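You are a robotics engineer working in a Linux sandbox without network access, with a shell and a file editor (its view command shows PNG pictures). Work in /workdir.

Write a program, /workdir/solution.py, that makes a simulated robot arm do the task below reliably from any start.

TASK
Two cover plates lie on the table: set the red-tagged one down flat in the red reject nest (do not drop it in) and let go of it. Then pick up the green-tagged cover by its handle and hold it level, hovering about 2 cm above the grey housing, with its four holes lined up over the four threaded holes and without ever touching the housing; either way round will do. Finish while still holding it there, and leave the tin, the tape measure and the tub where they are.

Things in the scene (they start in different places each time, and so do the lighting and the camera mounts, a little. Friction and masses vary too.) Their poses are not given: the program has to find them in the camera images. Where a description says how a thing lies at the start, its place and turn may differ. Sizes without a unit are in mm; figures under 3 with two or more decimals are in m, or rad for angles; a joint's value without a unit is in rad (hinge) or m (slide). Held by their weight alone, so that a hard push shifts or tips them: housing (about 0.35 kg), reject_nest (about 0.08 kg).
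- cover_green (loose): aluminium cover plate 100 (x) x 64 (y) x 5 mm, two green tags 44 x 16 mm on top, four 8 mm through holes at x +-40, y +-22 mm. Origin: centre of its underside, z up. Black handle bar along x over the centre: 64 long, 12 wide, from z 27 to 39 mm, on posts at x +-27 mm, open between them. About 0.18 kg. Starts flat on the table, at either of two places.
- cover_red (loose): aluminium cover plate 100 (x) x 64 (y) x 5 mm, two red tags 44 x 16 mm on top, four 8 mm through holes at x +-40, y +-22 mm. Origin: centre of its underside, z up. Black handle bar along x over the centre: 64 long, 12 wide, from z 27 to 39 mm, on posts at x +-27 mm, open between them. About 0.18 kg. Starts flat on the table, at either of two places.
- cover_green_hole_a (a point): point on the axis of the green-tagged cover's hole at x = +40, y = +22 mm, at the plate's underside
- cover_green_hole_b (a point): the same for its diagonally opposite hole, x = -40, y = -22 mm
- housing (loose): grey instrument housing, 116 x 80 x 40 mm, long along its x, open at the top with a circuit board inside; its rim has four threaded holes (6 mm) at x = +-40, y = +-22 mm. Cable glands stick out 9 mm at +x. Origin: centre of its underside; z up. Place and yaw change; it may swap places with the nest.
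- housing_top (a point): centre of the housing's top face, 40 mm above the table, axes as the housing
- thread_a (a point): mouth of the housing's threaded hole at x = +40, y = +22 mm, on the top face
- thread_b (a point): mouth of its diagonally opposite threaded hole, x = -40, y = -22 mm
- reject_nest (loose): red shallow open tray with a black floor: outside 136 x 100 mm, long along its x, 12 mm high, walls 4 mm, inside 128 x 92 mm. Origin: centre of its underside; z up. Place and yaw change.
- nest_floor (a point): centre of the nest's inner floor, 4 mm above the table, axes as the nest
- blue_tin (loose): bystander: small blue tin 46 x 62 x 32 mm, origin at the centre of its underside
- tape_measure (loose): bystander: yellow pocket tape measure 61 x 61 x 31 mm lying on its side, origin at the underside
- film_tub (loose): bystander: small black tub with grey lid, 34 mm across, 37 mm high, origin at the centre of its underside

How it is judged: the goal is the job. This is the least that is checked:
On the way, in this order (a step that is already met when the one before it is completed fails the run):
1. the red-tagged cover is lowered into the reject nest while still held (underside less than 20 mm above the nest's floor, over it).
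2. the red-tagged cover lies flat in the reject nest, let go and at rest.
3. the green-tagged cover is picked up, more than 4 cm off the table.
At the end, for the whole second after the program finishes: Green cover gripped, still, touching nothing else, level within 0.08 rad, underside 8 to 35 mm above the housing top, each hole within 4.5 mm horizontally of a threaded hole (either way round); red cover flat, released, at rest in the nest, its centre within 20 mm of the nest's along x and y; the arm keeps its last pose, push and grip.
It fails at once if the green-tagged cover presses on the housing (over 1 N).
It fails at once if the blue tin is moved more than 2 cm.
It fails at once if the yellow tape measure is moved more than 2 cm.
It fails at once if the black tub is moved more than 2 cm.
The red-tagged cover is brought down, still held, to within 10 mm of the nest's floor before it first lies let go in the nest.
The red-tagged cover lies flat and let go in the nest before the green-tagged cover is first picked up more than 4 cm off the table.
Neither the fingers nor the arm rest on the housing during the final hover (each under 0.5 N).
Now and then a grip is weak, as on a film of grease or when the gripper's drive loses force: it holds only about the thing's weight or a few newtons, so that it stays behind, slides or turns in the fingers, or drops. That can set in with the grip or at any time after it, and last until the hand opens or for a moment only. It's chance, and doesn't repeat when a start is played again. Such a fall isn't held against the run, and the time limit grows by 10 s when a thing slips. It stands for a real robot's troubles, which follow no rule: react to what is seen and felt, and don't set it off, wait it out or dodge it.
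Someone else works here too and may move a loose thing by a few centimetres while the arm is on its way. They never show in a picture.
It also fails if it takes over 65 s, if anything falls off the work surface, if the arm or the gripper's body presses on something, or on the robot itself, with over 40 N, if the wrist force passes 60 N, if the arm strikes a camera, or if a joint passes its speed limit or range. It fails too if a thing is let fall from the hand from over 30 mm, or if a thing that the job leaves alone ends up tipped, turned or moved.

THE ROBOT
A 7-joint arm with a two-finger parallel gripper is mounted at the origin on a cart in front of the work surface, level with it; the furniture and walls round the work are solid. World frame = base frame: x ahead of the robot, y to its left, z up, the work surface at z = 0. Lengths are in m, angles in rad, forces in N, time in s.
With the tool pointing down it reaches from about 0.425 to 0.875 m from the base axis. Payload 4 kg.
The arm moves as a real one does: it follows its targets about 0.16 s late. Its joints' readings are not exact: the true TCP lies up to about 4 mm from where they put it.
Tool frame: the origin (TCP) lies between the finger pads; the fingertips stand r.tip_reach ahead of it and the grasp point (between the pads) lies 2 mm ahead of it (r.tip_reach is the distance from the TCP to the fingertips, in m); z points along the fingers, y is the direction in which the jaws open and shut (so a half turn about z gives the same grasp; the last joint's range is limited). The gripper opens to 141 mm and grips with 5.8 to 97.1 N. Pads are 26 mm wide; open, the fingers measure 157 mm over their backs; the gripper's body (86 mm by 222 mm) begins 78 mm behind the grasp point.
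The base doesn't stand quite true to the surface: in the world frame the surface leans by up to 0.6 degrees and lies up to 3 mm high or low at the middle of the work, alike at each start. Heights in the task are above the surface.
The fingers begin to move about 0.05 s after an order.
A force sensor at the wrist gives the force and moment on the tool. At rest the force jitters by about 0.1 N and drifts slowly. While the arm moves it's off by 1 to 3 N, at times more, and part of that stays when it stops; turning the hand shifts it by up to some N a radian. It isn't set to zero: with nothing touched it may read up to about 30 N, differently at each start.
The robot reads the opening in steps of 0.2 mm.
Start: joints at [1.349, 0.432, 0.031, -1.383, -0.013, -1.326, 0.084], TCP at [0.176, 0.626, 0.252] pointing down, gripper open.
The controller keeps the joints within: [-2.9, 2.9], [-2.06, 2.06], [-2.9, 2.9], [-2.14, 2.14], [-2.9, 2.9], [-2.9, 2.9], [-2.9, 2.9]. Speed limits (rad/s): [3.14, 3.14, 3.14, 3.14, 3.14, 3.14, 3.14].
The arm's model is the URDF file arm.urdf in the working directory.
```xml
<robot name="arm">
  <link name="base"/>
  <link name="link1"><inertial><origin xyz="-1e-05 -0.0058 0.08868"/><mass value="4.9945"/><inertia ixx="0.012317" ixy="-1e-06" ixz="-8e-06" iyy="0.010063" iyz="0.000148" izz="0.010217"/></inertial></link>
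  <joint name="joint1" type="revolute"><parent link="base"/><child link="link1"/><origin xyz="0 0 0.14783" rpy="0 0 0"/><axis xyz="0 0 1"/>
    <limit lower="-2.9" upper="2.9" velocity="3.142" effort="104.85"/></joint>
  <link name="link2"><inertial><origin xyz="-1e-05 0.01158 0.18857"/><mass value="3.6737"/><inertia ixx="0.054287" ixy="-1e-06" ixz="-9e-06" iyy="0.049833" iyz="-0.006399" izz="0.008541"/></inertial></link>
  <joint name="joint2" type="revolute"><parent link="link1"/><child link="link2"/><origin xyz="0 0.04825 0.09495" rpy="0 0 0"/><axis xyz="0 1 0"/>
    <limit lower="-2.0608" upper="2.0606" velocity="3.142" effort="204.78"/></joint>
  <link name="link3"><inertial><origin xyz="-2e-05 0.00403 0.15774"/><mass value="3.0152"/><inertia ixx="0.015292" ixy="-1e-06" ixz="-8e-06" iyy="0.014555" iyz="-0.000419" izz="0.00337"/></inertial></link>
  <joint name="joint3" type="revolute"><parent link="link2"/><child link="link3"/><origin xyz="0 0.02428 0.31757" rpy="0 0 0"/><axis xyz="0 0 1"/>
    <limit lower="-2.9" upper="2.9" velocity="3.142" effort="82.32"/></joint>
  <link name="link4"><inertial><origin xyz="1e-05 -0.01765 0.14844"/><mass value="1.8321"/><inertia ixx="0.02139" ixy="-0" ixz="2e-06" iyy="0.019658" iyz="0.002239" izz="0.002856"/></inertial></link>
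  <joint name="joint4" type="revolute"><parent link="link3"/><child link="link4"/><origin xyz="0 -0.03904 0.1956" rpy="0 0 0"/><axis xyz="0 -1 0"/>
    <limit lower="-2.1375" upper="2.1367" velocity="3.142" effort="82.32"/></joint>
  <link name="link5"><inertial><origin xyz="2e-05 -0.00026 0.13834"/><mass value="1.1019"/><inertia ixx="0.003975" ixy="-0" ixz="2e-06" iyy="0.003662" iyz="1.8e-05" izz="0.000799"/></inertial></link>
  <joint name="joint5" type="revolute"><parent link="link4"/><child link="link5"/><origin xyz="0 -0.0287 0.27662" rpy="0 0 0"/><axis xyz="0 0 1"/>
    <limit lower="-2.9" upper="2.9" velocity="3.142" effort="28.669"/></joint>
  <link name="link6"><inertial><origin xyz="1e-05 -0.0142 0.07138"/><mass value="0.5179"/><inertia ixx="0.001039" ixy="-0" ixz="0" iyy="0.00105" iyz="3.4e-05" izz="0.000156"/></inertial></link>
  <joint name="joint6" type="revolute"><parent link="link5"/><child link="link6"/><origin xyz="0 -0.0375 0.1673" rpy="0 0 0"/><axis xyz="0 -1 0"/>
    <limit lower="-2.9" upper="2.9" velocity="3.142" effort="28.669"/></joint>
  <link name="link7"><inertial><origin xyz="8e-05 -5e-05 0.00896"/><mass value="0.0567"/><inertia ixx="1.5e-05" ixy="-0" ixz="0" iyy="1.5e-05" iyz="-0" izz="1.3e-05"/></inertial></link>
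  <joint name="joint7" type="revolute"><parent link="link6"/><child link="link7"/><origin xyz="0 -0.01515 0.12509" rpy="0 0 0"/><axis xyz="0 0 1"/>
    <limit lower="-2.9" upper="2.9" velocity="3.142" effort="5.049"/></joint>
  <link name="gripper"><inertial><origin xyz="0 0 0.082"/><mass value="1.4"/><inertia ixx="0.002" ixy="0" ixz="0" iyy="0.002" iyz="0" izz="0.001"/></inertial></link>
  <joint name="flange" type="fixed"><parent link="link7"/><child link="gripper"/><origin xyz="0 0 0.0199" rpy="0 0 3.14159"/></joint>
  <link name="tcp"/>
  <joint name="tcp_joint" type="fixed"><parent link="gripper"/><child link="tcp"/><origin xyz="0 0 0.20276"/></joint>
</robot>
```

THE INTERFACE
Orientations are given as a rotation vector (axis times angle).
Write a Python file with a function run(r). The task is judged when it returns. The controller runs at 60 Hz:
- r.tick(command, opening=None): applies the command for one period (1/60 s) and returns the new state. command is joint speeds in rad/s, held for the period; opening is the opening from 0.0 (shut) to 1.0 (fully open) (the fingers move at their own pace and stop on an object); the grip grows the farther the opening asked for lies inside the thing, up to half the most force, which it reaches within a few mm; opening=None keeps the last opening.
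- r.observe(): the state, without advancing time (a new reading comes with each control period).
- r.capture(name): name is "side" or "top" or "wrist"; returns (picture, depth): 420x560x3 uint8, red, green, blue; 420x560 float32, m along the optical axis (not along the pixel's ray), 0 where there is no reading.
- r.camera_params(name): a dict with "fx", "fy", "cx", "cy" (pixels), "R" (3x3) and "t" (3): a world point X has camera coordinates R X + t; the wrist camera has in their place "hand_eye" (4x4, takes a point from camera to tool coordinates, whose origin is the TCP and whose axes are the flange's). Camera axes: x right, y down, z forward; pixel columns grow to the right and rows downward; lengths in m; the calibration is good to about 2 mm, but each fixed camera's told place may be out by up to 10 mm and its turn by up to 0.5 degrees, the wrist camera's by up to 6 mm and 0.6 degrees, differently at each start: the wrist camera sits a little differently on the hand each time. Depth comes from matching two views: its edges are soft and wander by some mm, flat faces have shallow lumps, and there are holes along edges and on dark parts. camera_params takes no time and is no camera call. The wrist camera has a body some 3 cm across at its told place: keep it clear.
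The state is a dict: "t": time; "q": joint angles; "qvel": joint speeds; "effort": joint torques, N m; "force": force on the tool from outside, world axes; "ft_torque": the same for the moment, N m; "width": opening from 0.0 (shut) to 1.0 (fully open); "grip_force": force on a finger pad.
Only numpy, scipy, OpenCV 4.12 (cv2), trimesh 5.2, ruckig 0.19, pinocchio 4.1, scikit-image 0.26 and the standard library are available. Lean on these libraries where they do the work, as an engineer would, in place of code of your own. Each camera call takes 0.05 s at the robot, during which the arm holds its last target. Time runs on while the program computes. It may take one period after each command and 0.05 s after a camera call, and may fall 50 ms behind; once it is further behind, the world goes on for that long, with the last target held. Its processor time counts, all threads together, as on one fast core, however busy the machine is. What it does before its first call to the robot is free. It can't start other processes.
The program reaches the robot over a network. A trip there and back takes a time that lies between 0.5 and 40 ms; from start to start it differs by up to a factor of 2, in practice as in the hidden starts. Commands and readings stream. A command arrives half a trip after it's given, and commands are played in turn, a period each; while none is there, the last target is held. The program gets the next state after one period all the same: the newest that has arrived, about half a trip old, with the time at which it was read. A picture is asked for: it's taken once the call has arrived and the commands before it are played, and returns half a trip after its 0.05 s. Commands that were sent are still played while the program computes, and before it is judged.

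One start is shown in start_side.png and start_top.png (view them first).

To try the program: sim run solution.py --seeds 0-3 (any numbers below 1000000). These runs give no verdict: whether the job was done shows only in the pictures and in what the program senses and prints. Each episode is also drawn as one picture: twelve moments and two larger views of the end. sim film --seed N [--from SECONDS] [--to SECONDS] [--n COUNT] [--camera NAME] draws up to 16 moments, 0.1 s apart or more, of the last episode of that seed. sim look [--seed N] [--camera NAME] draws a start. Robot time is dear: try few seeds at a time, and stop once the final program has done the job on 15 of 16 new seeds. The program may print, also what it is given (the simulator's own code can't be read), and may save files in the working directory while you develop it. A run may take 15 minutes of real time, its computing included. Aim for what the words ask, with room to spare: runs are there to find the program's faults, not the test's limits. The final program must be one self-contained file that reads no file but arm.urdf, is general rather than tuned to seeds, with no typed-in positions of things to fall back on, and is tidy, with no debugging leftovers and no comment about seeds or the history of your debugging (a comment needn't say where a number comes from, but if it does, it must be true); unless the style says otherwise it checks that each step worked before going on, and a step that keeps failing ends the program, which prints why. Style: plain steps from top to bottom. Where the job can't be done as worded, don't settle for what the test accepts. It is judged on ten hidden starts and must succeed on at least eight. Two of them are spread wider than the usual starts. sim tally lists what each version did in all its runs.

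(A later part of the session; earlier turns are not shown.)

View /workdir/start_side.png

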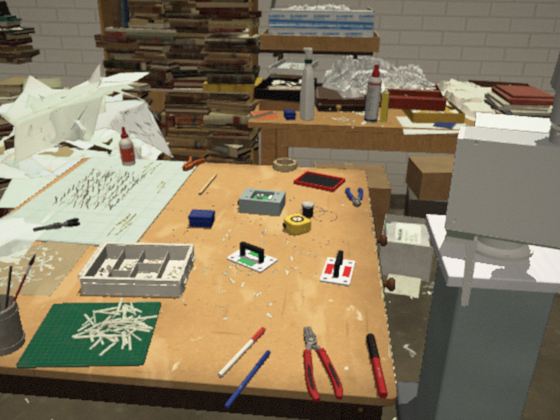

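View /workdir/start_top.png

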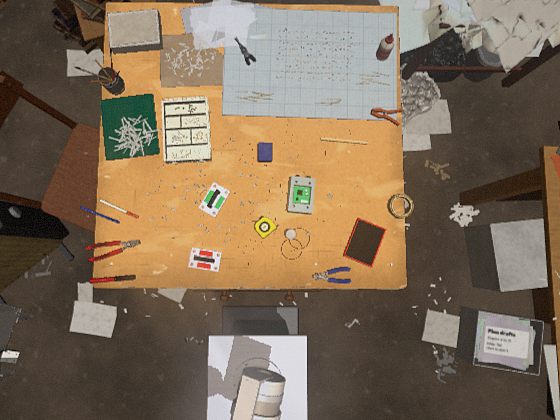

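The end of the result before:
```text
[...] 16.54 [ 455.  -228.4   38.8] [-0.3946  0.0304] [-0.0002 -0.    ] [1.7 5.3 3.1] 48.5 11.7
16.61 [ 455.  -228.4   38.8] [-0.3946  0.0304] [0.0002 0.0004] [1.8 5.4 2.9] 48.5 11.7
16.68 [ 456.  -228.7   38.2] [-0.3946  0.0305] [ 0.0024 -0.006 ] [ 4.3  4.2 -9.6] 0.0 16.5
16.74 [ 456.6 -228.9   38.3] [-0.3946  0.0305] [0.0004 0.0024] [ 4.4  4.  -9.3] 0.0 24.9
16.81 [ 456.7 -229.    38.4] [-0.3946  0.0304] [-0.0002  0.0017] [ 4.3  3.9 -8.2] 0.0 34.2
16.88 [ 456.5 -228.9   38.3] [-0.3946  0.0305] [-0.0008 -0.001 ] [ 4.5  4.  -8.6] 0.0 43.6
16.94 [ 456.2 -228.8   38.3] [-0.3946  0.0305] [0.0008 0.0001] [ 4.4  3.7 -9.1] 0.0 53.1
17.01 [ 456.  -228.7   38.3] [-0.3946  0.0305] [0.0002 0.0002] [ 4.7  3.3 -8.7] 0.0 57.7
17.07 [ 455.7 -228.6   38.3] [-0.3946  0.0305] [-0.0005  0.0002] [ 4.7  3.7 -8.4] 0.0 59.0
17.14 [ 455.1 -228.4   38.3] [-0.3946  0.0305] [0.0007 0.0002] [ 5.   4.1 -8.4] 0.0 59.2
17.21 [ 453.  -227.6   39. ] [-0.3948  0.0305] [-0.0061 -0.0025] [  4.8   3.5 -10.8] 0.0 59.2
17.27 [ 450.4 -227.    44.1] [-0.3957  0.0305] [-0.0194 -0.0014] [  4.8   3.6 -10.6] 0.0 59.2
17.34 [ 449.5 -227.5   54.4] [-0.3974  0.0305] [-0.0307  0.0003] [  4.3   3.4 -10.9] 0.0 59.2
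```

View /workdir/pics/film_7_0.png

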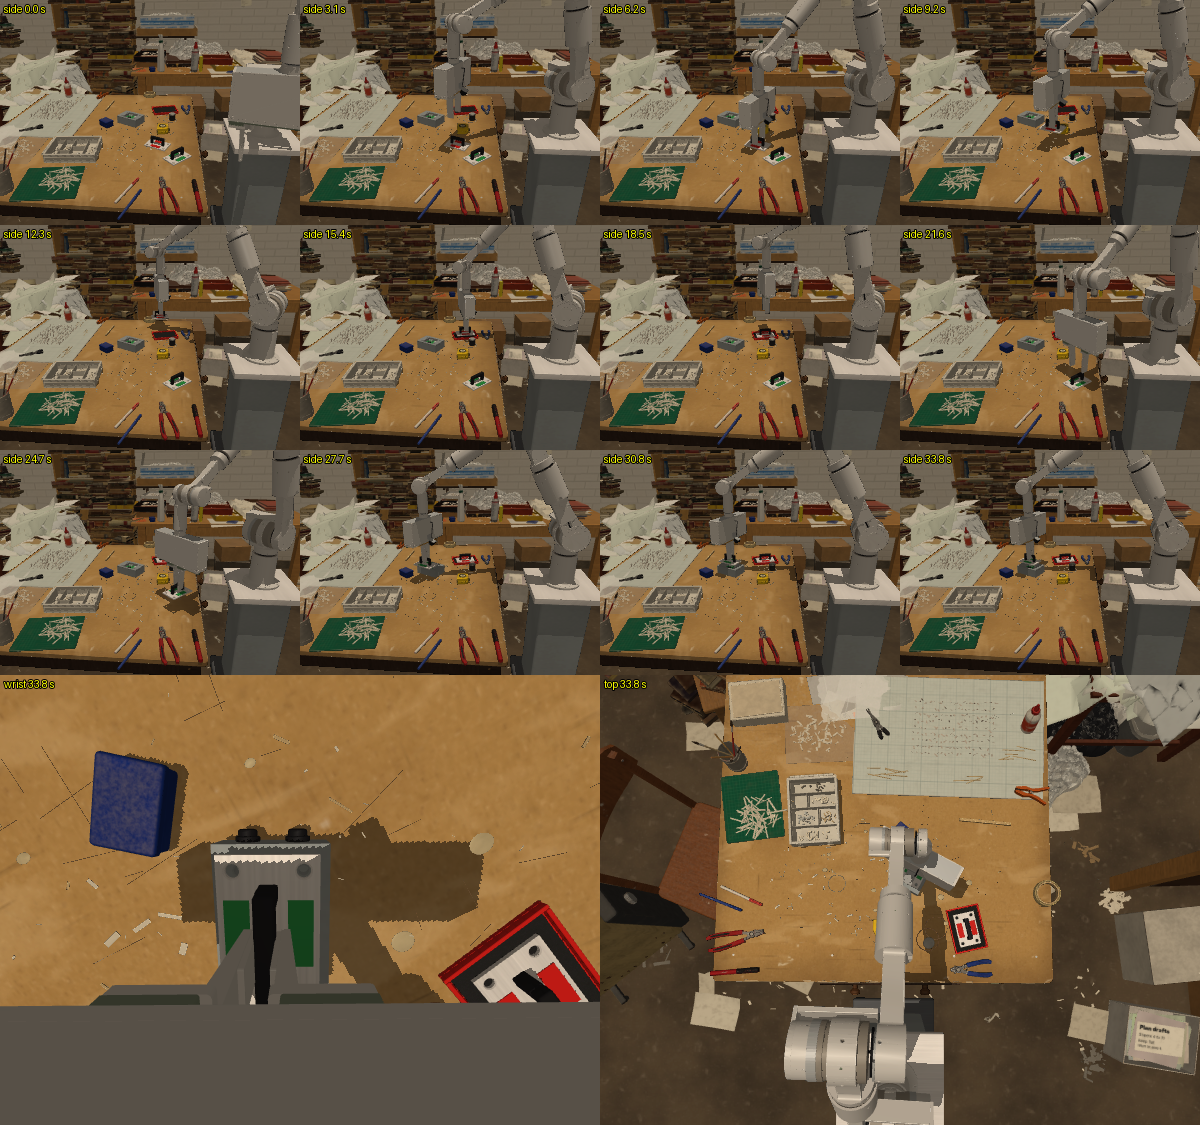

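```bash
cd /workdir; PYTHONPATH=dev python - <<'E'
from ed import rep
import ed
rep('''        self.home = self.hand()
''','''        self.last_held = self.state["q"]      # the joints when a handle was last felt
        self.home = self.hand()
''')
rep('''        self.state = self.robot.tick(speeds, opening)
''','''        self.state = self.robot.tick(speeds, opening)
        if self.has_handle():
            self.last_held = self.state["q"]
''')
rep('''    def settle(self):
        self.wait(2 * LAG)
        deadline = self.state["t"] + 0.8
        while np.abs(self.state["qvel"]).max() > 0.008 and self.state["t"] < deadline:
            self.tick(self.target)
''','''    def settle(self, calm=0.012, patience=0.8):
        """Wait until no joint drifts faster than calm: the links coast on within their backlash."""
        window, angles = round(LAG / PERIOD), []
        self.wait(LAG)
        for _ in range(round(patience / PERIOD)):
            self.tick(self.target)
            angles.append(self.state["q"])
            if len(angles) >= window and np.ptp(angles[-window:], axis=0).max() < calm * LAG:
                break
''')
rep("def plan(self, goal, speed, bow):","def plan(self, goal, speed, bow, easing):")
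rep("int((0.45 + length_of","int((easing + length_of")
rep('''guarded=False):
        """Move the tool and come to rest. Brakes along the path if something goes wrong."""
        targets = self.plan(goal, speed, bow)
''','''guarded=False, fine=False):
        """Move the tool and come to rest, braking along the path if the grip fails.

        A guarded move backs away from a bump. A fine one is slow enough not to rattle the backlash.
        """
        targets = self.plan(goal, speed, bow, easing=1.3 if fine else 0.45)
''')
rep('''        self.settle()
        trouble = trouble''','''        if fine:
            self.settle(calm=0.002, patience=2.0)
        else:
            self.settle()
        trouble = trouble''')
rep("for q in targets[:-lag:-2]:","for q in targets[:-lag - 6:-3]:      # the targets have run on past the touch")
rep("def line_up(arm, scene, cover, target, height, tolerance):","def line_up(arm, scene, cover, target, height, fine):")
rep('''lined up with it."""
''','''lined up with it."""
    tolerance = 0.0013 if fine else 0.005
''')
rep("T @ pose(z=CARRY_HEIGHT)), speed=0.25)","T @ pose(z=CARRY_HEIGHT)), speed=0.2, fine=fine)")
rep("speed=0.12, guarded=True)","speed=0.12, guarded=True, fine=fine)")
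rep("tolerance=0.005)","fine=False)");rep("tolerance=0.0012)","fine=True)")
rep("- NEST_FLOOR) > 0.004","- NEST_FLOOR) > 0.006")
rep('''        self.in_hand = None ''','''        self.bare = np.empty((0, 2))      # spots with room to put a cover down
        self.in_hand = None         ''')
rep('''axis=1) > 0.05]
''','''axis=1) > 0.05]

        flat = in_reach & (abs(cloud[..., 2] - table) < 0.018)
        tint = view.picture / (view.picture.sum(axis=2, keepdims=True) + 1)
        wood = flat & (np.linalg.norm(tint - np.median(tint[flat], axis=0), axis=2) < 0.07)
        room = cv2.distanceTransform(cv2.medianBlur(wood.astype(np.uint8), 5), cv2.DIST_L2, 5)
        self.bare = cloud[room * view.depth / view.lens[0, 0] > 0.085, :2]
''')
rep('''"""Find things, and the clutter between them, with the top camera."""''','''"""Find things, the clutter between them and the bare table with the top camera."""''')
rep('''    def route(self, cover, goals):''','''    def others(self, cover):
        """A search tree of points on everything but the cover."""
        outlines = [transform(T, silhouette(SHAPES[name], np.zeros(3))[0])[:, :2]
                    for name, T in self.poses.items() if name != cover]
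        return cKDTree(np.vstack([self.clutter, *outlines]))

    def resting_place(self, cover):
        """The nearest place to put the held cover down: bare table, or where it was taken from."""
        hand = self.arm.hand()
        spots = self.bare[self.others(cover).query(self.bare)[0] > 0.09]
        places = [pose(x, y, 0.0, yaw_of(hand)) for x, y in spots if REACH[0] + 0.02 < np.hypot(x, y) < REACH[1]]
        return min([levelled(self.poses[cover]), *places], key=lambda T: np.linalg.norm((T - hand)[:2, 3]))

    def route(self, cover, goals):''')
rep('''        outlines = [transform(T, silhouette(SHAPES[name], np.zeros(3))[0])[:, :2]
                    for name, T in self.poses.items() if name != cover]
        things = cKDTree(np.vstack([self.clutter, *outlines]))
        start, routes = polar(self.arm.hand()), []
''','''        things, start, routes = self.others(cover), polar(self.arm.hand()), []
''')
a=ed.s.index("def recover(");b=ed.s.index("def reject_red_cover")
rep(ed.s[a:b],'''def recover(arm, scene, cover):
    """Get ready for a fresh grip: put the cover down if it is still held, and note where it left the hand."""
    lifted, arm.carrying = arm.carrying, False
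    if lifted and arm.has_handle():
        gap = 0.025
        place = scene.resting_place(cover)
        if np.linalg.norm((place - arm.hand())[:2, 3]) > 0.02:
            arm.move(hand_above(levelled(arm.hand(), z=CARRY_HEIGHT), GRASP_HEIGHT), speed=0.15)
            carry(arm, scene, cover, [levelled(place, z=CARRY_HEIGHT)], speed=0.15)
        if arm.has_handle():
            arm.move(hand_to_hold(scene.in_hand, place @ pose(z=gap)), speed=0.15)
        if arm.has_handle():
            arm.lower_until_touch(gap + 0.012, speed=0.02)
    if lifted:
        scene.poses[cover] = levelled(arm.forward(arm.last_held), z=0.0)
    arm.open_fingers()
    withdraw(arm)


''')
rep("def carry(arm, scene, cover, places):","def carry(arm, scene, cover, places, speed=0.3):")
rep("arm.move(goal, speed=0.3, bow=bow)","arm.move(goal, speed, bow)")
rep('''    arm.carrying = False
    supported =''','''    supported =''')
rep('''        arm.carrying = True
        raise Setback("no support''','''        raise Setback("no support''')
E
rm dev/e_*; cat solution.py dev/wrap.py > dev/w.py; sim run dev/w.py --seeds 1-5
```

```text
seed 1: ran (32.32 s, 2.88 s of it while the program computed)
  peaks (forces smoothed over 0.04 s; joint_speed as a share of its limit): {'wrist_N': 7.66, 'joint_speed': 0.37}
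  printed:
    The red cover lies in the nest, 2.0 mm from its centre.
    The green cover hovers 19.9 mm over the housing, holes within 0.7 mm, tilt 0.013 rad.
    /workdir/dev/e_15254036.pkl
seed 2: ran (31.73 s, 2.58 s of it while the program computed)
  peaks (forces smoothed over 0.04 s; joint_speed as a share of its limit): {'wrist_N': 8.3, 'joint_speed': 0.47}; upsets: ['cover_red was moved 19 mm at 2.8 s']
  printed:
    The red cover lies in the nest, 0.8 mm from its centre.
    The green cover hovers 19.9 mm over the housing, holes within 0.2 mm, tilt 0.006 rad.
    /workdir/dev/e_15257427.pkl
seed 3: stopped at 65.00 s: out of time (65.0 s, 3.56 s of it while the program computed)
  peaks (forces smoothed over 0.04 s; joint_speed as a share of its limit): {'wrist_N': 11.44, 'joint_speed': 0.48}; upsets: ['cover_red was moved 25 mm at 2.7 s']
  printed:
    The red cover lies in the nest, 2.5 mm from its centre.
    At 26.6 s: the wrist camera does not show the housing.
    At 40.7 s: the wrist camera does not show the housing.
    At 55.1 s: the wrist camera does not show the housing.
    /workdir/dev/e_15293311.pkl
seed 4: ran (41.04 s, 2.23 s of it while the program computed)
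  peaks (forces smoothed over 0.04 s; joint_speed as a share of its limit): {'wrist_N': 8.72, 'joint_speed': 0.48}
  printed:
    The red cover lies in the nest, 1.4 mm from its centre.
    At 24.3 s: the grip has gone weak.
    The green cover hovers 20.1 mm over the housing, holes within 0.3 mm, tilt 0.014 rad.
    /workdir/dev/e_15280123.pkl
seed 5: ran (49.73 s, 2.5 s of it while the program computed)
  peaks (forces smoothed over 0.04 s; joint_speed as a share of its limit): {'wrist_N': 7.02, 'joint_speed': 0.48}
  printed:
    The red cover lies in the nest, 4.2 mm from its centre.
    At 29.5 s: the green cover has slipped in the fingers.
    The green cover hovers 20.3 mm over the housing, holes within 0.2 mm, tilt 0.007 rad.
    /workdir/dev/e_15315848.pkl
seed 1 drawn, picture: /workdir/pics/film_12_1.png
seed 2 drawn, picture: /workdir/pics/film_12_2.png
seed 3 drawn, picture: /workdir/pics/film_12_3.png
seed 4 drawn, picture: /workdir/pics/film_12_4.png
seed 5 drawn, picture: /workdir/pics/film_12_5.png
5 run
```

```bash
cd /workdir; python dev/show.py dev/e_15293311.pkl | sed -n 18,26p;  python dev/show.py dev/e_15280123.pkl | tail -n +16; python dev/show.py dev/e_15315848.pkl | tail -n +8; python dev/a.py dev/e_15280123.pkl 22.9 27.5
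cat > dev/b.py <<'E'
from off import *
o=[]
for a in sys.argv[1:]:
    f,ks=a.split(':');caps,_=pickle.load(open(f'dev/e_{f}.pkl','rb'))
    for k in ks.split(','):
        c=caps[int(k)];v=mk(c);im=c[0][:320,:,::-1].copy()
        for n,T,fr,r in c[5]:
            U=T if r is None else r
            for p in v.project(transform(U,silhouette(SHAPES[n],transform(np.linalg.inv(U),v.camera[:3,3]))[0])): cv2.circle(im,tuple(map(int,p.round())),0,(255,0,255) if r is None else (255,255,0))
        cv2.putText(im,f'{k} {c[4]:.1f}',(5,20),0,.6,(255,255,255));o.append(im)
while len(o)%3:o.append(o[0]*0)
cv2.imwrite('dev/m.png',np.vstack([np.hstack(o[i:i+3]) for i in range(0,len(o),3)]))
E
python dev/b.py 15293311:0,15,21 15315848:15,16,17
```

View /workdir/dev/m.png

```text
13 22.7 green cover [393.2   289.8     2.3     0.299   0.004  -0.001] hand [  0.4    -0.6   -32.3    -0.      0.003  -0.   ]
14 23.9 green cover [392.5   289.7    77.9     0.3     0.011   0.009] hand [  0.4    -0.6   -32.1     0.001   0.01    0.009]
15 26.6 green cover [ 520.6   -207.5     75.7      0.107    0.008    0.001] hand [  0.3    -0.6   -32.2     0.001   0.007   0.002]
15 26.6 housing None hand 
16 34.5 green cover [ 652.1   -167.5      3.4      0.107    0.011   -0.004] hand [  -1.7     -0.5   -157.8      0.001    0.013   -0.004]
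17 35.7 green cover [ 652.9   -167.7      3.6      0.103    0.013    0.006] hand [  0.1     0.2   -75.2    -0.005   0.013   0.007]
18 37.2 green cover [ 653.1   -167.8      3.8      0.101    0.011    0.004] hand [  0.5     0.    -31.9    -0.002   0.01    0.004]
19 37.8 green cover [ 653.1   -168.3      4.       0.105    0.005   -0.003] hand [  0.6    -0.6   -31.7     0.002   0.004  -0.003]
20 39.0 green cover [ 652.8   -168.2     79.9      0.108    0.008    0.017] hand [  0.8    -0.5   -31.6     0.005   0.007   0.017]
10 17.6 red cover [ 474.2   -286.3      0.8      2.818    0.005    0.003] hand [   1.4      1.3   -158.9     -3.136    0.005    0.004]
11 20.2 green cover [621.4   232.8    -3.3     1.77    0.015  -0.003] hand [  -4.6     -1.9   -164.4     -0.011    0.013   -0.002]
12 21.4 green cover [621.6   233.7    -3.3     1.766   0.009   0.003] hand [  2.      0.5   -75.3    -0.002   0.008   0.004]
13 22.9 green cover [621.7   234.4    -3.3     1.766   0.012   0.002] hand [  0.2    -0.6   -32.3    -0.001   0.011   0.002]
14 23.6 green cover [621.7   234.     -3.3     1.774   0.012  -0.001] hand [ -0.2    -0.6   -32.2     0.008   0.012  -0.002]
15 27.7 green cover [622.9   233.2    -3.2     1.772   0.012  -0.001] hand [  -2.      -0.1   -163.6      0.006    0.013   -0.001]
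16 28.9 green cover [623.    233.7    -3.4     1.766   0.012   0.003] hand [  0.6     1.    -76.     -0.006   0.011   0.005]
17 30.3 green cover [623.3   234.3    -3.3     1.769   0.007  -0.006] hand [  1.2    -0.6   -31.9     0.003   0.007  -0.007]
18 31.0 green cover [623.2   234.4    -3.1     1.771   0.008  -0.006] hand [  1.1    -0.5   -31.6     0.005   0.008  -0.006]
19 32.2 green cover [622.6   234.4    75.9     1.769   0.005  -0.006] hand [  1.1    -0.6   -31.7     0.003   0.005  -0.007]
20 35.4 green cover [613.2   212.4    75.7    -0.42    0.012  -0.008] hand [  1.     -0.7   -31.5     0.005   0.017  -0.011]
20 35.4 housing [621.3    71.2    -3.4     2.722   0.      0.   ] hand 
21 37.9 green cover [621.2    70.8    71.     -0.416   0.004  -0.003] hand [  0.8    -0.7   -31.8     0.009   0.005  -0.002]
21 37.9 housing [620.6   71.8   -3.4   -0.42   0.     0.  ] hand 
22 39.7 green cover [620.6    71.9    56.7    -0.421   0.014   0.   ] hand [  0.7    -0.7   -31.6     0.007   0.014   0.   ]
22 39.7 housing [620.9    71.9    -3.4    -0.421   0.      0.   ] hand 
6 11.1 nest [604.     20.2    -0.5     2.676   0.      0.   ] hand 
7 12.7 red cover [605.5    23.1    74.3    -0.46    0.01    0.005] hand [  0.3    -2.1   -32.     -0.008   0.013   0.004]
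7 12.7 nest [605.1    20.1    -0.5    -0.468   0.      0.   ] hand 
8 14.1 red cover [604.5    16.3    18.5    -0.472   0.013   0.003] hand [  0.3    -2.2   -32.1    -0.005   0.011   0.004]
8 14.1 nest [605.     20.4    -0.5    -0.468   0.      0.   ] hand 
9 17.4 nest [605.2    19.8    -0.5     2.678   0.      0.   ] hand 
9 17.4 red cover [604.6    15.6     2.8     2.668   0.006   0.001] hand [   1.1     -1.7   -156.4      3.136    0.008   -0.001]
10 20.1 green cover [461.6   230.5    -2.2     1.689   0.009  -0.002] hand [   0.4      3.4   -163.3      0.011    0.008   -0.   ]
11 21.4 green cover [461.6   231.2    -2.1     1.693   0.006  -0.   ] hand [  1.4     0.5   -74.6     0.006   0.006   0.   ]
12 22.9 green cover [461.7   231.5    -2.      1.692   0.004   0.   ] hand [  0.3     0.    -32.5    -0.001   0.003  -0.   ]
13 23.6 green cover [463.3   231.3    -2.1     1.682  -0.002  -0.009] hand [  0.     -2.1   -32.5    -0.011  -0.003  -0.01 ]
14 24.8 green cover [462.3   232.8    73.      1.694  -0.03    0.006] hand [  1.4    -2.    -34.6    -0.     -0.03    0.005]
15 27.1 green cover [ 566.3   -186.8     73.7     -0.205   -0.027   -0.003] hand [  1.2    -2.1   -34.5    -0.006  -0.024  -0.005]
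15 27.1 housing [ 567.2   -315.4     -1.1      2.917    0.       0.   ] hand 
16 29.5 green cover [ 566.8   -316.7     73.2     -0.221   -0.039   -0.005] hand [  1.3    -2.1   -35.2    -0.002  -0.04   -0.003]
17 37.5 green cover [ 717.2   -347.1     -0.4      2.935   -0.002    0.015] hand [  -0.5     -2.6   -161.6      3.141   -0.004    0.015]
18 38.7 green cover [ 717.5   -346.9     -0.4      2.932   -0.002    0.006] hand [ -0.5     0.3   -75.7     3.139  -0.003   0.006]
19 40.2 green cover [ 717.9   -346.9     -0.2     -0.209    0.003    0.   ] hand [  0.5     0.1   -31.8     0.      0.002   0.   ]
20 40.9 green cover [ 717.4   -349.      -0.3     -0.214   -0.002    0.001] hand [  0.5    -2.2   -31.7    -0.007  -0.003   0.001]
21 42.0 green cover [ 716.9   -348.6     76.2     -0.216    0.008    0.006] hand [  0.5    -2.2   -31.2    -0.008   0.007   0.006]
22 44.1 green cover [ 541.7   -431.8     74.4     -0.221   -0.002   -0.002] hand [  0.5    -2.2   -31.7    -0.006  -0.002  -0.002]
22 44.1 housing [ 570.3   -314.1     -1.5      2.914    0.       0.   ] hand 
23 46.5 green cover [ 569.8   -314.8     73.5     -0.233    0.002    0.006] hand [  0.5    -2.1   -31.6    -0.009   0.003   0.004]
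23 46.5 housing [ 568.9   -314.7     -1.5     -0.227    0.       0.   ] hand 
24 48.4 green cover [ 568.8   -314.9     58.9     -0.225    0.006   -0.003] hand [  0.5    -2.2   -31.3    -0.006   0.005  -0.003]
24 48.4 housing [ 568.9   -314.8     -1.5     -0.225    0.       0.   ] hand 
22.93 [621.2 234.1  29. ] [0.4121 0.0305] [ 0.0007 -0.0004] [-5.8 -1.1 -1.9] 0.0 59.2
22.99 [621.2 234.1  29. ] [0.4121 0.0305] [-0.0001  0.0004] [-5.8 -0.8 -1.8] 0.0 57.7
23.06 [621.1 234.1  29. ] [0.412  0.0305] [ 0.     -0.0005] [-5.8 -0.9 -1.8] 0.0 50.5
23.12 [621.1 234.1  29. ] [0.4121 0.0305] [-0.0004 -0.0005] [-5.7 -0.9 -1.9] 0.0 41.4
23.19 [621.1 234.1  29. ] [0.412  0.0305] [ 0.0001 -0.0001] [-5.8 -0.9 -1.7] 0.0 32.1
23.26 [621.1 234.1  28.9] [0.412  0.0305] [0.     0.0005] [-5.9 -1.1 -1.6] 0.0 22.8
23.32 [621.1 234.1  28.9] [0.4121 0.0305] [-0.0002  0.0003] [-5.9 -0.9 -1.7] 0.0 13.2
23.39 [621.2 234.1  28.9] [0.412  0.0305] [-0.      0.0007] [-5.8 -1.1 -1.8] 48.5 11.7
23.46 [621.2 234.1  28.9] [0.4121 0.0305] [0.0004 0.0001] [-5.9 -1.1 -1.8] 48.5 11.7
23.52 [621.2 234.1  28.9] [0.4121 0.0305] [ 0.0003 -0.0002] [-5.9 -1.  -1.7] 48.5 11.7
23.64 [621.2 234.1  28.9] [0.4121 0.0305] [-0.0006 -0.0001] [-5.9 -1.  -1.9] 3.7 11.9
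23.71 [621.1 234.1  28.9] [0.4121 0.0305] [-0.0002  0.0007] [-6.  -1.  -1.8] 3.5 11.9
23.77 [621.1 234.1  28.9] [0.4121 0.0305] [-0.0005  0.0007] [-6.  -0.9 -1.9] 3.5 11.9
23.84 [621.1 234.1  28.9] [0.4121 0.0305] [0.0001 0.0001] [-5.8 -0.9 -2. ] 3.5 11.9
23.91 [621.  234.1  28.9] [0.4121 0.0305] [0.001  0.0011] [-5.1 -0.7 -2.1] 3.5 11.9
23.98 [620.3 233.7  28.9] [0.4121 0.0305] [-0.0006  0.0005] [-5.7 -1.  -2. ] 3.5 11.9
24.04 [619.8 233.4  28.9] [0.4121 0.0305] [-0.0003  0.0013] [-5.2 -0.5 -1.7] 3.5 11.9
24.11 [619.5 233.3  29.2] [0.4121 0.0305] [ 0.     -0.0002] [-5.6 -0.8 -2.3] 3.5 11.9
24.18 [619.5 233.3  29.9] [0.4121 0.0305] [ 0.0004 -0.0003] [-5.7 -0.8 -2. ] 3.5 11.9
24.24 [619.5 233.3  30.5] [0.4121 0.0305] [-0.     -0.0005] [-6.  -0.9 -2.2] 3.5 11.9
24.31 [619.5 233.3  31. ] [0.4121 0.0305] [-0.0006  0.0002] [-6.1 -0.9 -2.2] 3.5 11.9
24.38 [619.5 233.3  31.5] [0.4121 0.0305] [-0.0003 -0.0001] [-6.2 -0.9 -2.1] 3.5 11.9
24.44 [619.5 233.3  32.1] [0.4121 0.0305] [-0.      0.0004] [-6.1 -0.9 -2.4] 3.5 12.1
24.51 [619.6 233.3  32.8] [0.412  0.0305] [-0.0001  0.0003] [-6.2 -0.6 -2.9] 3.5 12.1
24.57 [619.6 233.3  34.5] [0.4121 0.0305] [-0.0001 -0.0009] [-6.8 -0.6 -2.7] 3.5 12.1
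24.64 [620.2 233.5  37.4] [0.4121 0.0305] [-0.0001  0.0003] [-6.2 -0.7 -2.6] 3.5 11.9
24.71 [620.9 233.8  41.4] [0.4121 0.0305] [-0.0003 -0.0002] [-6.  -0.2 -2.3] 3.5 11.9
24.77 [621.6 234.   45.8] [0.4121 0.0305] [ 0.0003 -0.0002] [-5.5 -0.7 -1.8] 3.5 11.9
24.84 [622.2 234.3  49.9] [0.412  0.0305] [0.0001 0.0001] [-6.1 -1.3 -1.8] 3.5 11.9
24.91 [622.5 234.6  53. ] [0.4121 0.0305] [-0.0003 -0.0006] [-6.4 -1.2 -2.3] 3.4 11.7
24.98 [623.  234.8  55.2] [0.412  0.0304] [-0.0017  0.0007] [-6.1 -1.4 -0.8] 0.0 4.3
25.04 [623.5 235.2  55.8] [0.4121 0.0305] [0.0009 0.0004] [-5.9 -1.  -1.8] 0.0 1.1
25.11 [623.2 235.   55.8] [0.412  0.0305] [-0.0012 -0.0004] [-5.9 -1.2 -1.9] 0.0 0.4
25.18 [622.9 234.9  55.8] [0.412  0.0305] [0.0009 0.0004] [-5.8 -0.8 -2. ] 0.0 0.4
25.24 [622.8 234.9  55.8] [0.4121 0.0305] [-0.0008 -0.0003] [-5.9 -0.8 -1.9] 0.0 0.4
25.31 [622.7 234.9  55.8] [0.4121 0.0305] [0.0002 0.0003] [-6.  -0.8 -2. ] 0.0 1.1
25.38 [622.6 234.9  55.8] [0.4121 0.0305] [-0.0008 -0.0006] [-6.  -0.9 -1.9] 0.0 7.2
25.44 [622.6 234.9  55.8] [0.4121 0.0305] [0.0002 0.    ] [-6.  -0.9 -2. ] 0.0 15.8
25.51 [622.6 234.9  55.8] [0.4121 0.0305] [ 0.0002 -0.0006] [-6.  -1.  -2.1] 0.0 25.1
25.57 [622.6 234.8  55.8] [0.4121 0.0305] [-0.0002 -0.0005] [-5.9 -0.9 -2. ] 0.0 34.7
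25.64 [622.6 234.8  55.8] [0.412  0.0305] [-0.0007 -0.0002] [-5.8 -0.8 -2. ] 0.0 44.2
25.71 [622.6 234.9  55.8] [0.4121 0.0305] [-0.0005  0.0005] [-5.8 -0.8 -2. ] 0.0 53.5
25.77 [622.5 234.8  55.8] [0.412  0.0305] [-0.0005  0.0004] [-5.8 -0.9 -1.9] 0.0 57.9
25.84 [622.5 234.8  55.8] [0.412  0.0306] [-0.0006  0.0051] [-5.9 -1.  -2.5] 0.0 59.0
25.91 [622.1 235.   56.7] [0.4121 0.0308] [0.0005 0.0032] [-5.6 -0.7 -2.5] 0.0 59.2
25.98 [621.8 235.   59.9] [0.4121 0.031 ] [-0.001  -0.0001] [-6.2 -1.1 -3. ] 0.0 59.2
26.04 [621.6 234.8  66.9] [0.412 0.031] [ 0.0005 -0.0004] [-5.  -1.1 -2.9] 0.0 59.2
26.11 [621.8 234.9  78.1] [0.4121 0.031 ] [ 0.0001 -0.0007] [-6.  -1.2 -1.6] 0.0 59.2
26.18 [622.1 235.   92.6] [0.4121 0.031 ] [0.0004 0.0002] [-5.5 -0.8 -2.1] 0.0 59.2
26.24 [622.4 235.1 108.9] [0.4121 0.0309] [ 0.0002 -0.0005] [-6.2 -0.4 -1.9] 0.0 59.2
26.31 [622.8 235.2 125.1] [0.4121 0.0309] [-0.0001 -0.0003] [-6.3 -1.1 -1.9] 0.0 59.2
26.38 [623.  235.3 139.2] [0.4121 0.0309] [-0.0001 -0.0001] [-7.4 -0.3 -1.6] 0.0 59.2
26.44 [623.1 235.3 149.8] [0.4121 0.0309] [-0.      0.0002] [-6.4 -0.9 -0. ] 0.0 59.2
26.51 [622.9 235.2 156. ] [0.4121 0.0309] [-0.0001  0.0003] [-6.5 -0.7 -0.4] 0.0 59.2
26.57 [622.4 235.  158.6] [0.4121 0.0309] [0.     0.0002] [-5.5 -1.2 -1.3] 0.0 59.2
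26.64 [621.9 234.8 159.3] [0.4121 0.0309] [-0.0001 -0.0002] [-6.  -1.  -1.6] 0.0 59.2
26.71 [621.7 234.7 159.5] [0.4121 0.0309] [ 0.0002 -0.0002] [-5.9 -0.7 -1.8] 0.0 59.2
26.77 [621.6 234.7 159.6] [0.4121 0.0309] [0.0004 0.0002] [-6.  -0.7 -1.8] 0.0 59.2
26.84 [621.7 234.7 159.7] [0.4121 0.0309] [-0.     -0.0003] [-6.1 -0.7 -1.8] 0.0 59.2
26.91 [621.7 234.8 159.8] [0.4121 0.0309] [0.0003 0.0002] [-6.2 -0.5 -1.8] 0.0 59.2
26.98 [621.8 234.8 159.8] [0.4121 0.0309] [-0.0004  0.0003] [-6.1 -0.6 -1.9] 0.0 59.2
27.04 [621.9 234.8 159.9] [0.412  0.0309] [-0.0001 -0.0008] [-6.2 -0.6 -1.9] 0.0 59.2
27.11 [622.  234.8 160. ] [0.412  0.0309] [-0.0001 -0.0001] [-6.2 -0.6 -1.8] 0.0 59.2
27.18 [622.1 234.9 160.1] [0.4121 0.0309] [0.0005 0.0004] [-6.1 -0.3 -1.7] 0.0 59.2
27.24 [622.3 235.  160.3] [0.412  0.0309] [ 0.0004 -0.0006] [-6.1 -0.6 -1.6] 0.0 59.2
27.31 [622.4 235.  160.4] [0.4121 0.0309] [ 0.0005 -0.0008] [-5.9 -0.5 -1.6] 0.0 59.2
27.38 [622.4 235.1 160.4] [0.4121 0.0309] [-0.0001 -0.0003] [-5.8 -0.6 -1.6] 0.0 59.2
27.44 [622.5 235.1 160.4] [0.4121 0.0309] [0.0002 0.0004] [-6.  -0.6 -1.5] 0.0 59.2
```

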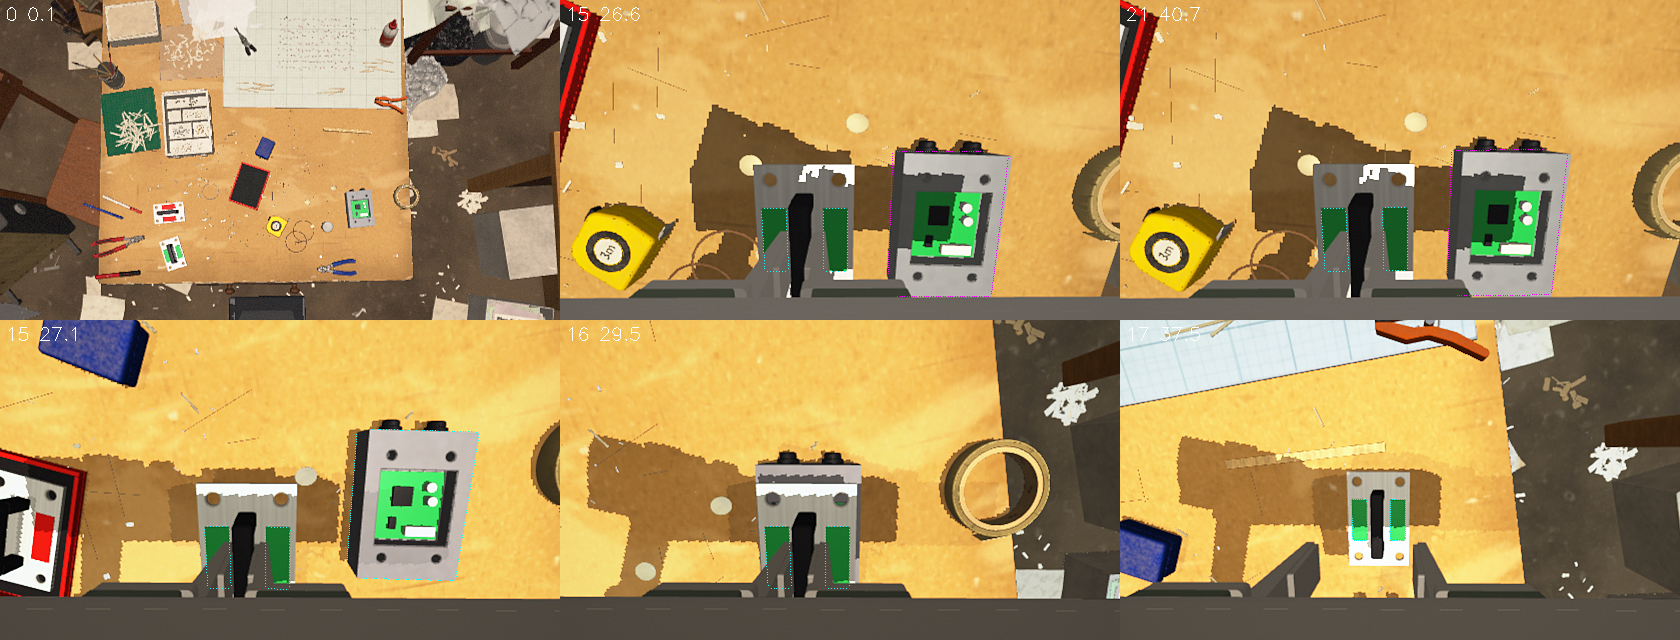

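```bash
cd /workdir; cat > dev/c.py <<'E'
from off import *
import solution,inspect,textwrap
src=textwrap.dedent(inspect.getsource(View.fit)).replace("    matched =","    global L;L=dict(locals())\n    matched =").replace("        if found.sum()","        print(six(T),found.sum(),on_face.sum(),smooth.sum(),len(face))\n        if found.sum()")
exec(src)
caps,_=pickle.load(open('dev/e_15293311.pkl','rb'));c=caps[15];v=mk(c);n,T,fr,_=c[5][1];print(fit(v,n,T,fr))
if 'L' in globals():
  for p,n,a,b,m,f in zip(L['pixels'],L['normals'],L['visible'],L['found'],L['edge_misses'](L['T']),L['falls'].max(1)): print(p.round(),n,a,b,round(m,1),round(f))
_,log=pickle.load(open('dev/e_15315848.pkl','rb'));print([round(s['grip_force']) for s in log[::10] if 23<s['t']<30])
E
python dev/c.py | awk 'NR<6||NR%3==0||/^\[[0-9]+,/'
```

```text
[ 527.    -317.       0.       0.105    0.       0.   ] 152 84 84 90
[ 534.8   -315.6      2.8      0.084    0.       0.   ] 149 88 88 90
[ 535.6   -316.3      2.6      0.079    0.       0.   ] 132 81 83 90
[ 536.2   -316.2      2.9      0.079    0.       0.   ] 130 81 81 90
None
[429. 288.] [-1. -0. -0.] True False 1.1 2
[422. 288.] [-1. -0. -0.] True False 0.1 6
[415. 288.] [-1. -0. -0.] True False 1.9 4
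[407. 288.] [-1. -0. -0.] True False -0.4 3
[400. 288.] [-1. -0. -0.] True False -2.6 3
[393. 287.] [-1. -0. -0.] True False 1.1 3
[385. 287.] [-1. -0. -0.] True False 0.1 1
[378. 287.] [-1. -0. -0.] True False 1.9 3
[371. 287.] [-1. -0. -0.] True False -2.4 4
[364. 287.] [-1. -0. -0.] True False 2.4 4
[356. 286.] [-1. -0. -0.] True False 0.4 4
[349. 286.] [-1. -0. -0.] False False 1.1 1
[342. 286.] [-1. -0. -0.] False False 0.1 0
[427. 142.] [1. 0. 0.] True False 2.6 -2
[420. 141.] [1. 0. 0.] True True 1.3 205
[413. 141.] [1. 0. 0.] True True 0.8 211
[406. 141.] [1. 0. 0.] True True -0.2 195
[399. 141.] [1. 0. 0.] True True -1.7 144
[392. 141.] [1. 0. 0.] True False -1.7 2
[385. 140.] [1. 0. 0.] True False 2.6 0
[378. 140.] [1. 0. 0.] True False -2.2 -1
[371. 140.] [1. 0. 0.] True True 0.1 222
[364. 140.] [1. 0. 0.] True True -1.9 115
[357. 140.] [1. 0. 0.] True True -0.7 143
[350. 140.] [1. 0. 0.] True False -2.4 -2
[342. 139.] [1. 0. 0.] True False 0.6 0
[432. 286.] [-0. -1. -0.] True True 0.1 197
[433. 279.] [-0. -1. -0.] True True 0.3 202
[434. 272.] [-0. -1. -0.] True True 0.3 195
[435. 266.] [-0. -1. -0.] True True 0.3 197
[436. 259.] [-0. -1. -0.] True True 0.3 197
[437. 252.] [-0. -1. -0.] True True -0.5 189
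[438. 244.] [-0. -1. -0.] True True -0.5 173
[440. 237.] [-0. -1. -0.] True True -0.5 188
[441. 230.] [-0. -1. -0.] True True -0.2 201
[442. 223.] [-0. -1. -0.] True True -0.2 217
[443. 215.] [-0. -1. -0.] True True 0.0 217
[444. 208.] [-0. -1. -0.] True True 0.0 228
[445. 200.] [-0. -1. -0.] True True 0.3 197
[446. 192.] [-0. -1. -0.] True True 0.3 183
[448. 184.] [-0. -1. -0.] True True -0.2 191
[449. 177.] [-0. -1. -0.] True True -0.2 219
[450. 169.] [-0. -1. -0.] True True 0.0 227
[451. 161.] [-0. -1. -0.] True True 0.3 207
[452. 152.] [-0. -1. -0.] True False -0.5 3
[327. 264.] [0. 1. 0.] True True -0.1 241
[327. 258.] [0. 1. 0.] True True 0.4 215
[328. 252.] [0. 1. 0.] True True 0.2 231
[328. 246.] [0. 1. 0.] True True -0.3 254
[329. 240.] [0. 1. 0.] True True 0.2 224
[329. 233.] [0. 1. 0.] True True -0.1 241
[330. 227.] [0. 1. 0.] True True -0.6 85
[330. 221.] [0. 1. 0.] True True -0.1 96
[330. 214.] [0. 1. 0.] True True -0.3 89
[331. 208.] [0. 1. 0.] True True 0.2 92
[331. 201.] [0. 1. 0.] True True -0.3 108
[332. 195.] [0. 1. 0.] True True 0.2 88
[332. 188.] [0. 1. 0.] True True -0.3 104
[333. 181.] [0. 1. 0.] True True 0.2 85
[333. 174.] [0. 1. 0.] True True -0.0 99
[334. 167.] [0. 1. 0.] True True -0.5 83
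[334. 160.] [0. 1. 0.] True True -0.0 223
[334. 153.] [0. 1. 0.] True True 0.5 214
[335. 146.] [0. 1. 0.] True True 1.0 71
[0, 49, 49, 49, 49, 49, 49, 49, 11, 49, 49, 49, 49, 49, 49, 49, 49, 49, 49, 49, 49, 49, 49, 49, 49, 49, 49, 49, 49, 49, 49, 49, 49, 49, 49, 49, 49, 49, 49]
```

```bash
cd /workdir; PYTHONPATH=dev python - <<'E'
from ed import rep
import ed
rep('''flat faces whose depth is fitted
''','''flat faces whose depth is fitted
    knobs: tuple = () # (x, y, z, radius): parts that stick out and spoil the outline near them
''')
rep('''    patches: list     #''','''    patches: list       #''');rep('''    outline: tuple    #''','''    outline: tuple      #''');rep('''    faces: list       #''','''    faces: list         #''');rep("= () #","= ()   #")
rep("(-45, 0, 12, 24)])]),","(-45, 0, 12, 24)])],\n                   knobs=tuple(product((-58, 58), (-18, 18), [18], [11]))),      # the glands, at either end")
rep('''            found = clear & (falls.max(axis=1) > 25)
''','''            found = visible & clear & (falls.max(axis=1) > 25)
''')
rep('''            points.append((middle + distance * along) / 1000)
            normals.append(normal)
''','''            point = middle + distance * along
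            ray = (point - 1000 * eye) / np.linalg.norm(point - 1000 * eye)
            to_knobs = knobs[:, :3] - point
            if np.all(np.sum(to_knobs ** 2, axis=1) - (to_knobs @ ray) ** 2 > knobs[:, 3] ** 2):
                points.append(point / 1000)
                normals.append(normal)
''')
rep('''    points, normals = [], []
''','''    points, normals, knobs = [], [], np.reshape(shape.knobs, (-1, 4))
''')
rep("found = visible & clear &","found = clear &")
rep("product((0.0, -0.03, -0.06), (-0.12, 0.12))","product((-0.02, -0.045, -0.07), (-0.12, 0.12))")
rep("np.linalg.norm(slip[:3, 3]) > 0.003","np.linalg.norm(slip[:3, 3]) > 0.002")
rep('''        self.bare = cloud[room * view.depth / view.lens[0, 0] > 0.085, :2]
''','''        self.bare = cloud[room * view.depth / view.lens[0, 0] > 0.085, :2]
        self.table_edges = np.percentile(cloud[wood, :2], [0.5, 99.5], axis=0)
''')
rep('''        self.in_hand = None  ''','''        self.table_edges = None           # least and greatest x, y of the table within reach
        self.in_hand = None  ''')
rep('''"""Of the given hand poses, the goal and the bow that carry the cover least over other things."""''','''"""Choose a goal and a bow that keep the cover over the table, and little over other things."""''')
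rep('''                routes.append((100 * overreach + 4 * overlap.mean() + overlap[-1] + length_of(path), goal, bow))
''','''                to_edge = np.minimum(path[:, :2] - self.table_edges[0], self.table_edges[1] - path[:, :2]).min(axis=1)
                risk = overlap + 3 * np.clip(1 - to_edge / 0.08, 0, None)
                routes.append((100 * overreach + 4 * risk.mean() + risk[-1] + length_of(path), goal, bow))
''')
rep('''        if arm.has_handle():
            arm.move(hand_to_hold(scene.in_hand, place @ pose(z=gap)), speed=0.15)
''','''        low = hand_to_hold(scene.in_hand, place @ pose(z=gap))
        if arm.has_handle() and arm.hand()[2, 3] > low[2, 3]:
            arm.move(low, speed=0.15)
''')
rep('''    if not arm.has_handle() or arm.state["grip_force"] < FIRM_GRIP:
        raise Setback(f"the fingers have no firm hold on the {cover}'s handle")
    view = View(arm, "wrist")
''','''    view = View(arm, "wrist")
    if not arm.has_handle() or arm.state["grip_force"] < FIRM_GRIP:
        raise Setback(f"the fingers have no firm hold on the {cover}'s handle")
''')
rep("if len(forces) > lag and np.mean(forces[-3:]) - np.median(forces) > TOUCH_FORCE:","if len(forces) > lag and np.mean(forces[-3:]) - np.median(forces[:-lag]) > TOUCH_FORCE:")
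E
cat > dev/replay.py <<'E'
from off import *
rng=np.random.default_rng(0)
for f in sorted(glob.glob('dev/e_*')):
    caps,log=pickle.load(open(f,'rb'));out=[]
    for k,c in enumerate(caps):
        v=mk(c)
        for i,(n,T,fr,o) in enumerate(c[5]):
            r=v.fit(n,T,fr);c[5][i]=(n,T,fr,r)
            if r is None or o is None or hole_error(r,o)>.0006: print(f,k,n,six(o),six(r))
            if n==HOUSING and r is not None:
                row=[]
                for d in (.004,.008,.012,.02,.03):
                    e=[]
                    for a in np.arange(8)*np.pi/4:
                        u=v.fit(n,r@pose(d*np.cos(a),d*np.sin(a),0,rng.normal()*.03),fr);e.append('.' if u is None else 'o' if hole_error(u,r)<.0012 else 'X')
                    row.append(''.join(e))
                print('   ',k,len(fr),*row)
    pickle.dump((caps,log),open(f,'wb'))
E
python dev/replay.py; python dev/b.py 15293311:15 15315848:15,22,23,24 15280123:22; python -c "
import cv2;i=cv2.imread('dev/m.png');cv2.imwrite('dev/m.png',cv2.resize(i,None,fx=1.4,fy=1.4))"
```

View /workdir/dev/m.png

```text
    15 4 oooooooo oooooooo oooooooo ...o.... ........
    16 3 oooooooo oooooooo oooooo.o .o...... ....o...
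    17 3 oooooooo oooooooo ooooooXo ........ ........
    15 4 oooooooo oooooooo oooooooo ...o.... ..X.....
    16 3 oooooooo oooooooo o.oooo.o ........ ........
    17 3 oooooooo oooooooo .o.ooo.o ........ ........
    20 4 oooooooo oooooooo oooooooo ........ .......X
    21 3 oooooooo oooooo.o oooooo.. ...oo... ..X.o...
    22 3 oooooooo oooooooo oo.ooooo ........ ..X.....
dev/e_15293311.pkl 15 housing None [ 529.4   -316.7      3.       0.079    0.       0.   ]
    15 4 oooooooo oooooooo oooooo.o ........ ........
dev/e_15293311.pkl 21 housing None [ 529.4   -316.9      3.       0.079    0.       0.   ]
    21 4 oooooooo oooooooo oooooooo ........ ........
dev/e_15293311.pkl 27 housing None [ 529.6   -316.4      2.9      0.079    0.       0.   ]
    27 4 oooooooo oooooooo oooooooo ........ ........
    15 4 oooooooo oooooooo oooooooo X....o.. X.......
    22 4 oooooooo oooooooo oooooo.o X....... ....X..X
    23 3 oooooooo oooooooo oooooooo ......X. ......X.
    24 3 oooooooo oooooooo oo.ooooo ......X. ......X.
```

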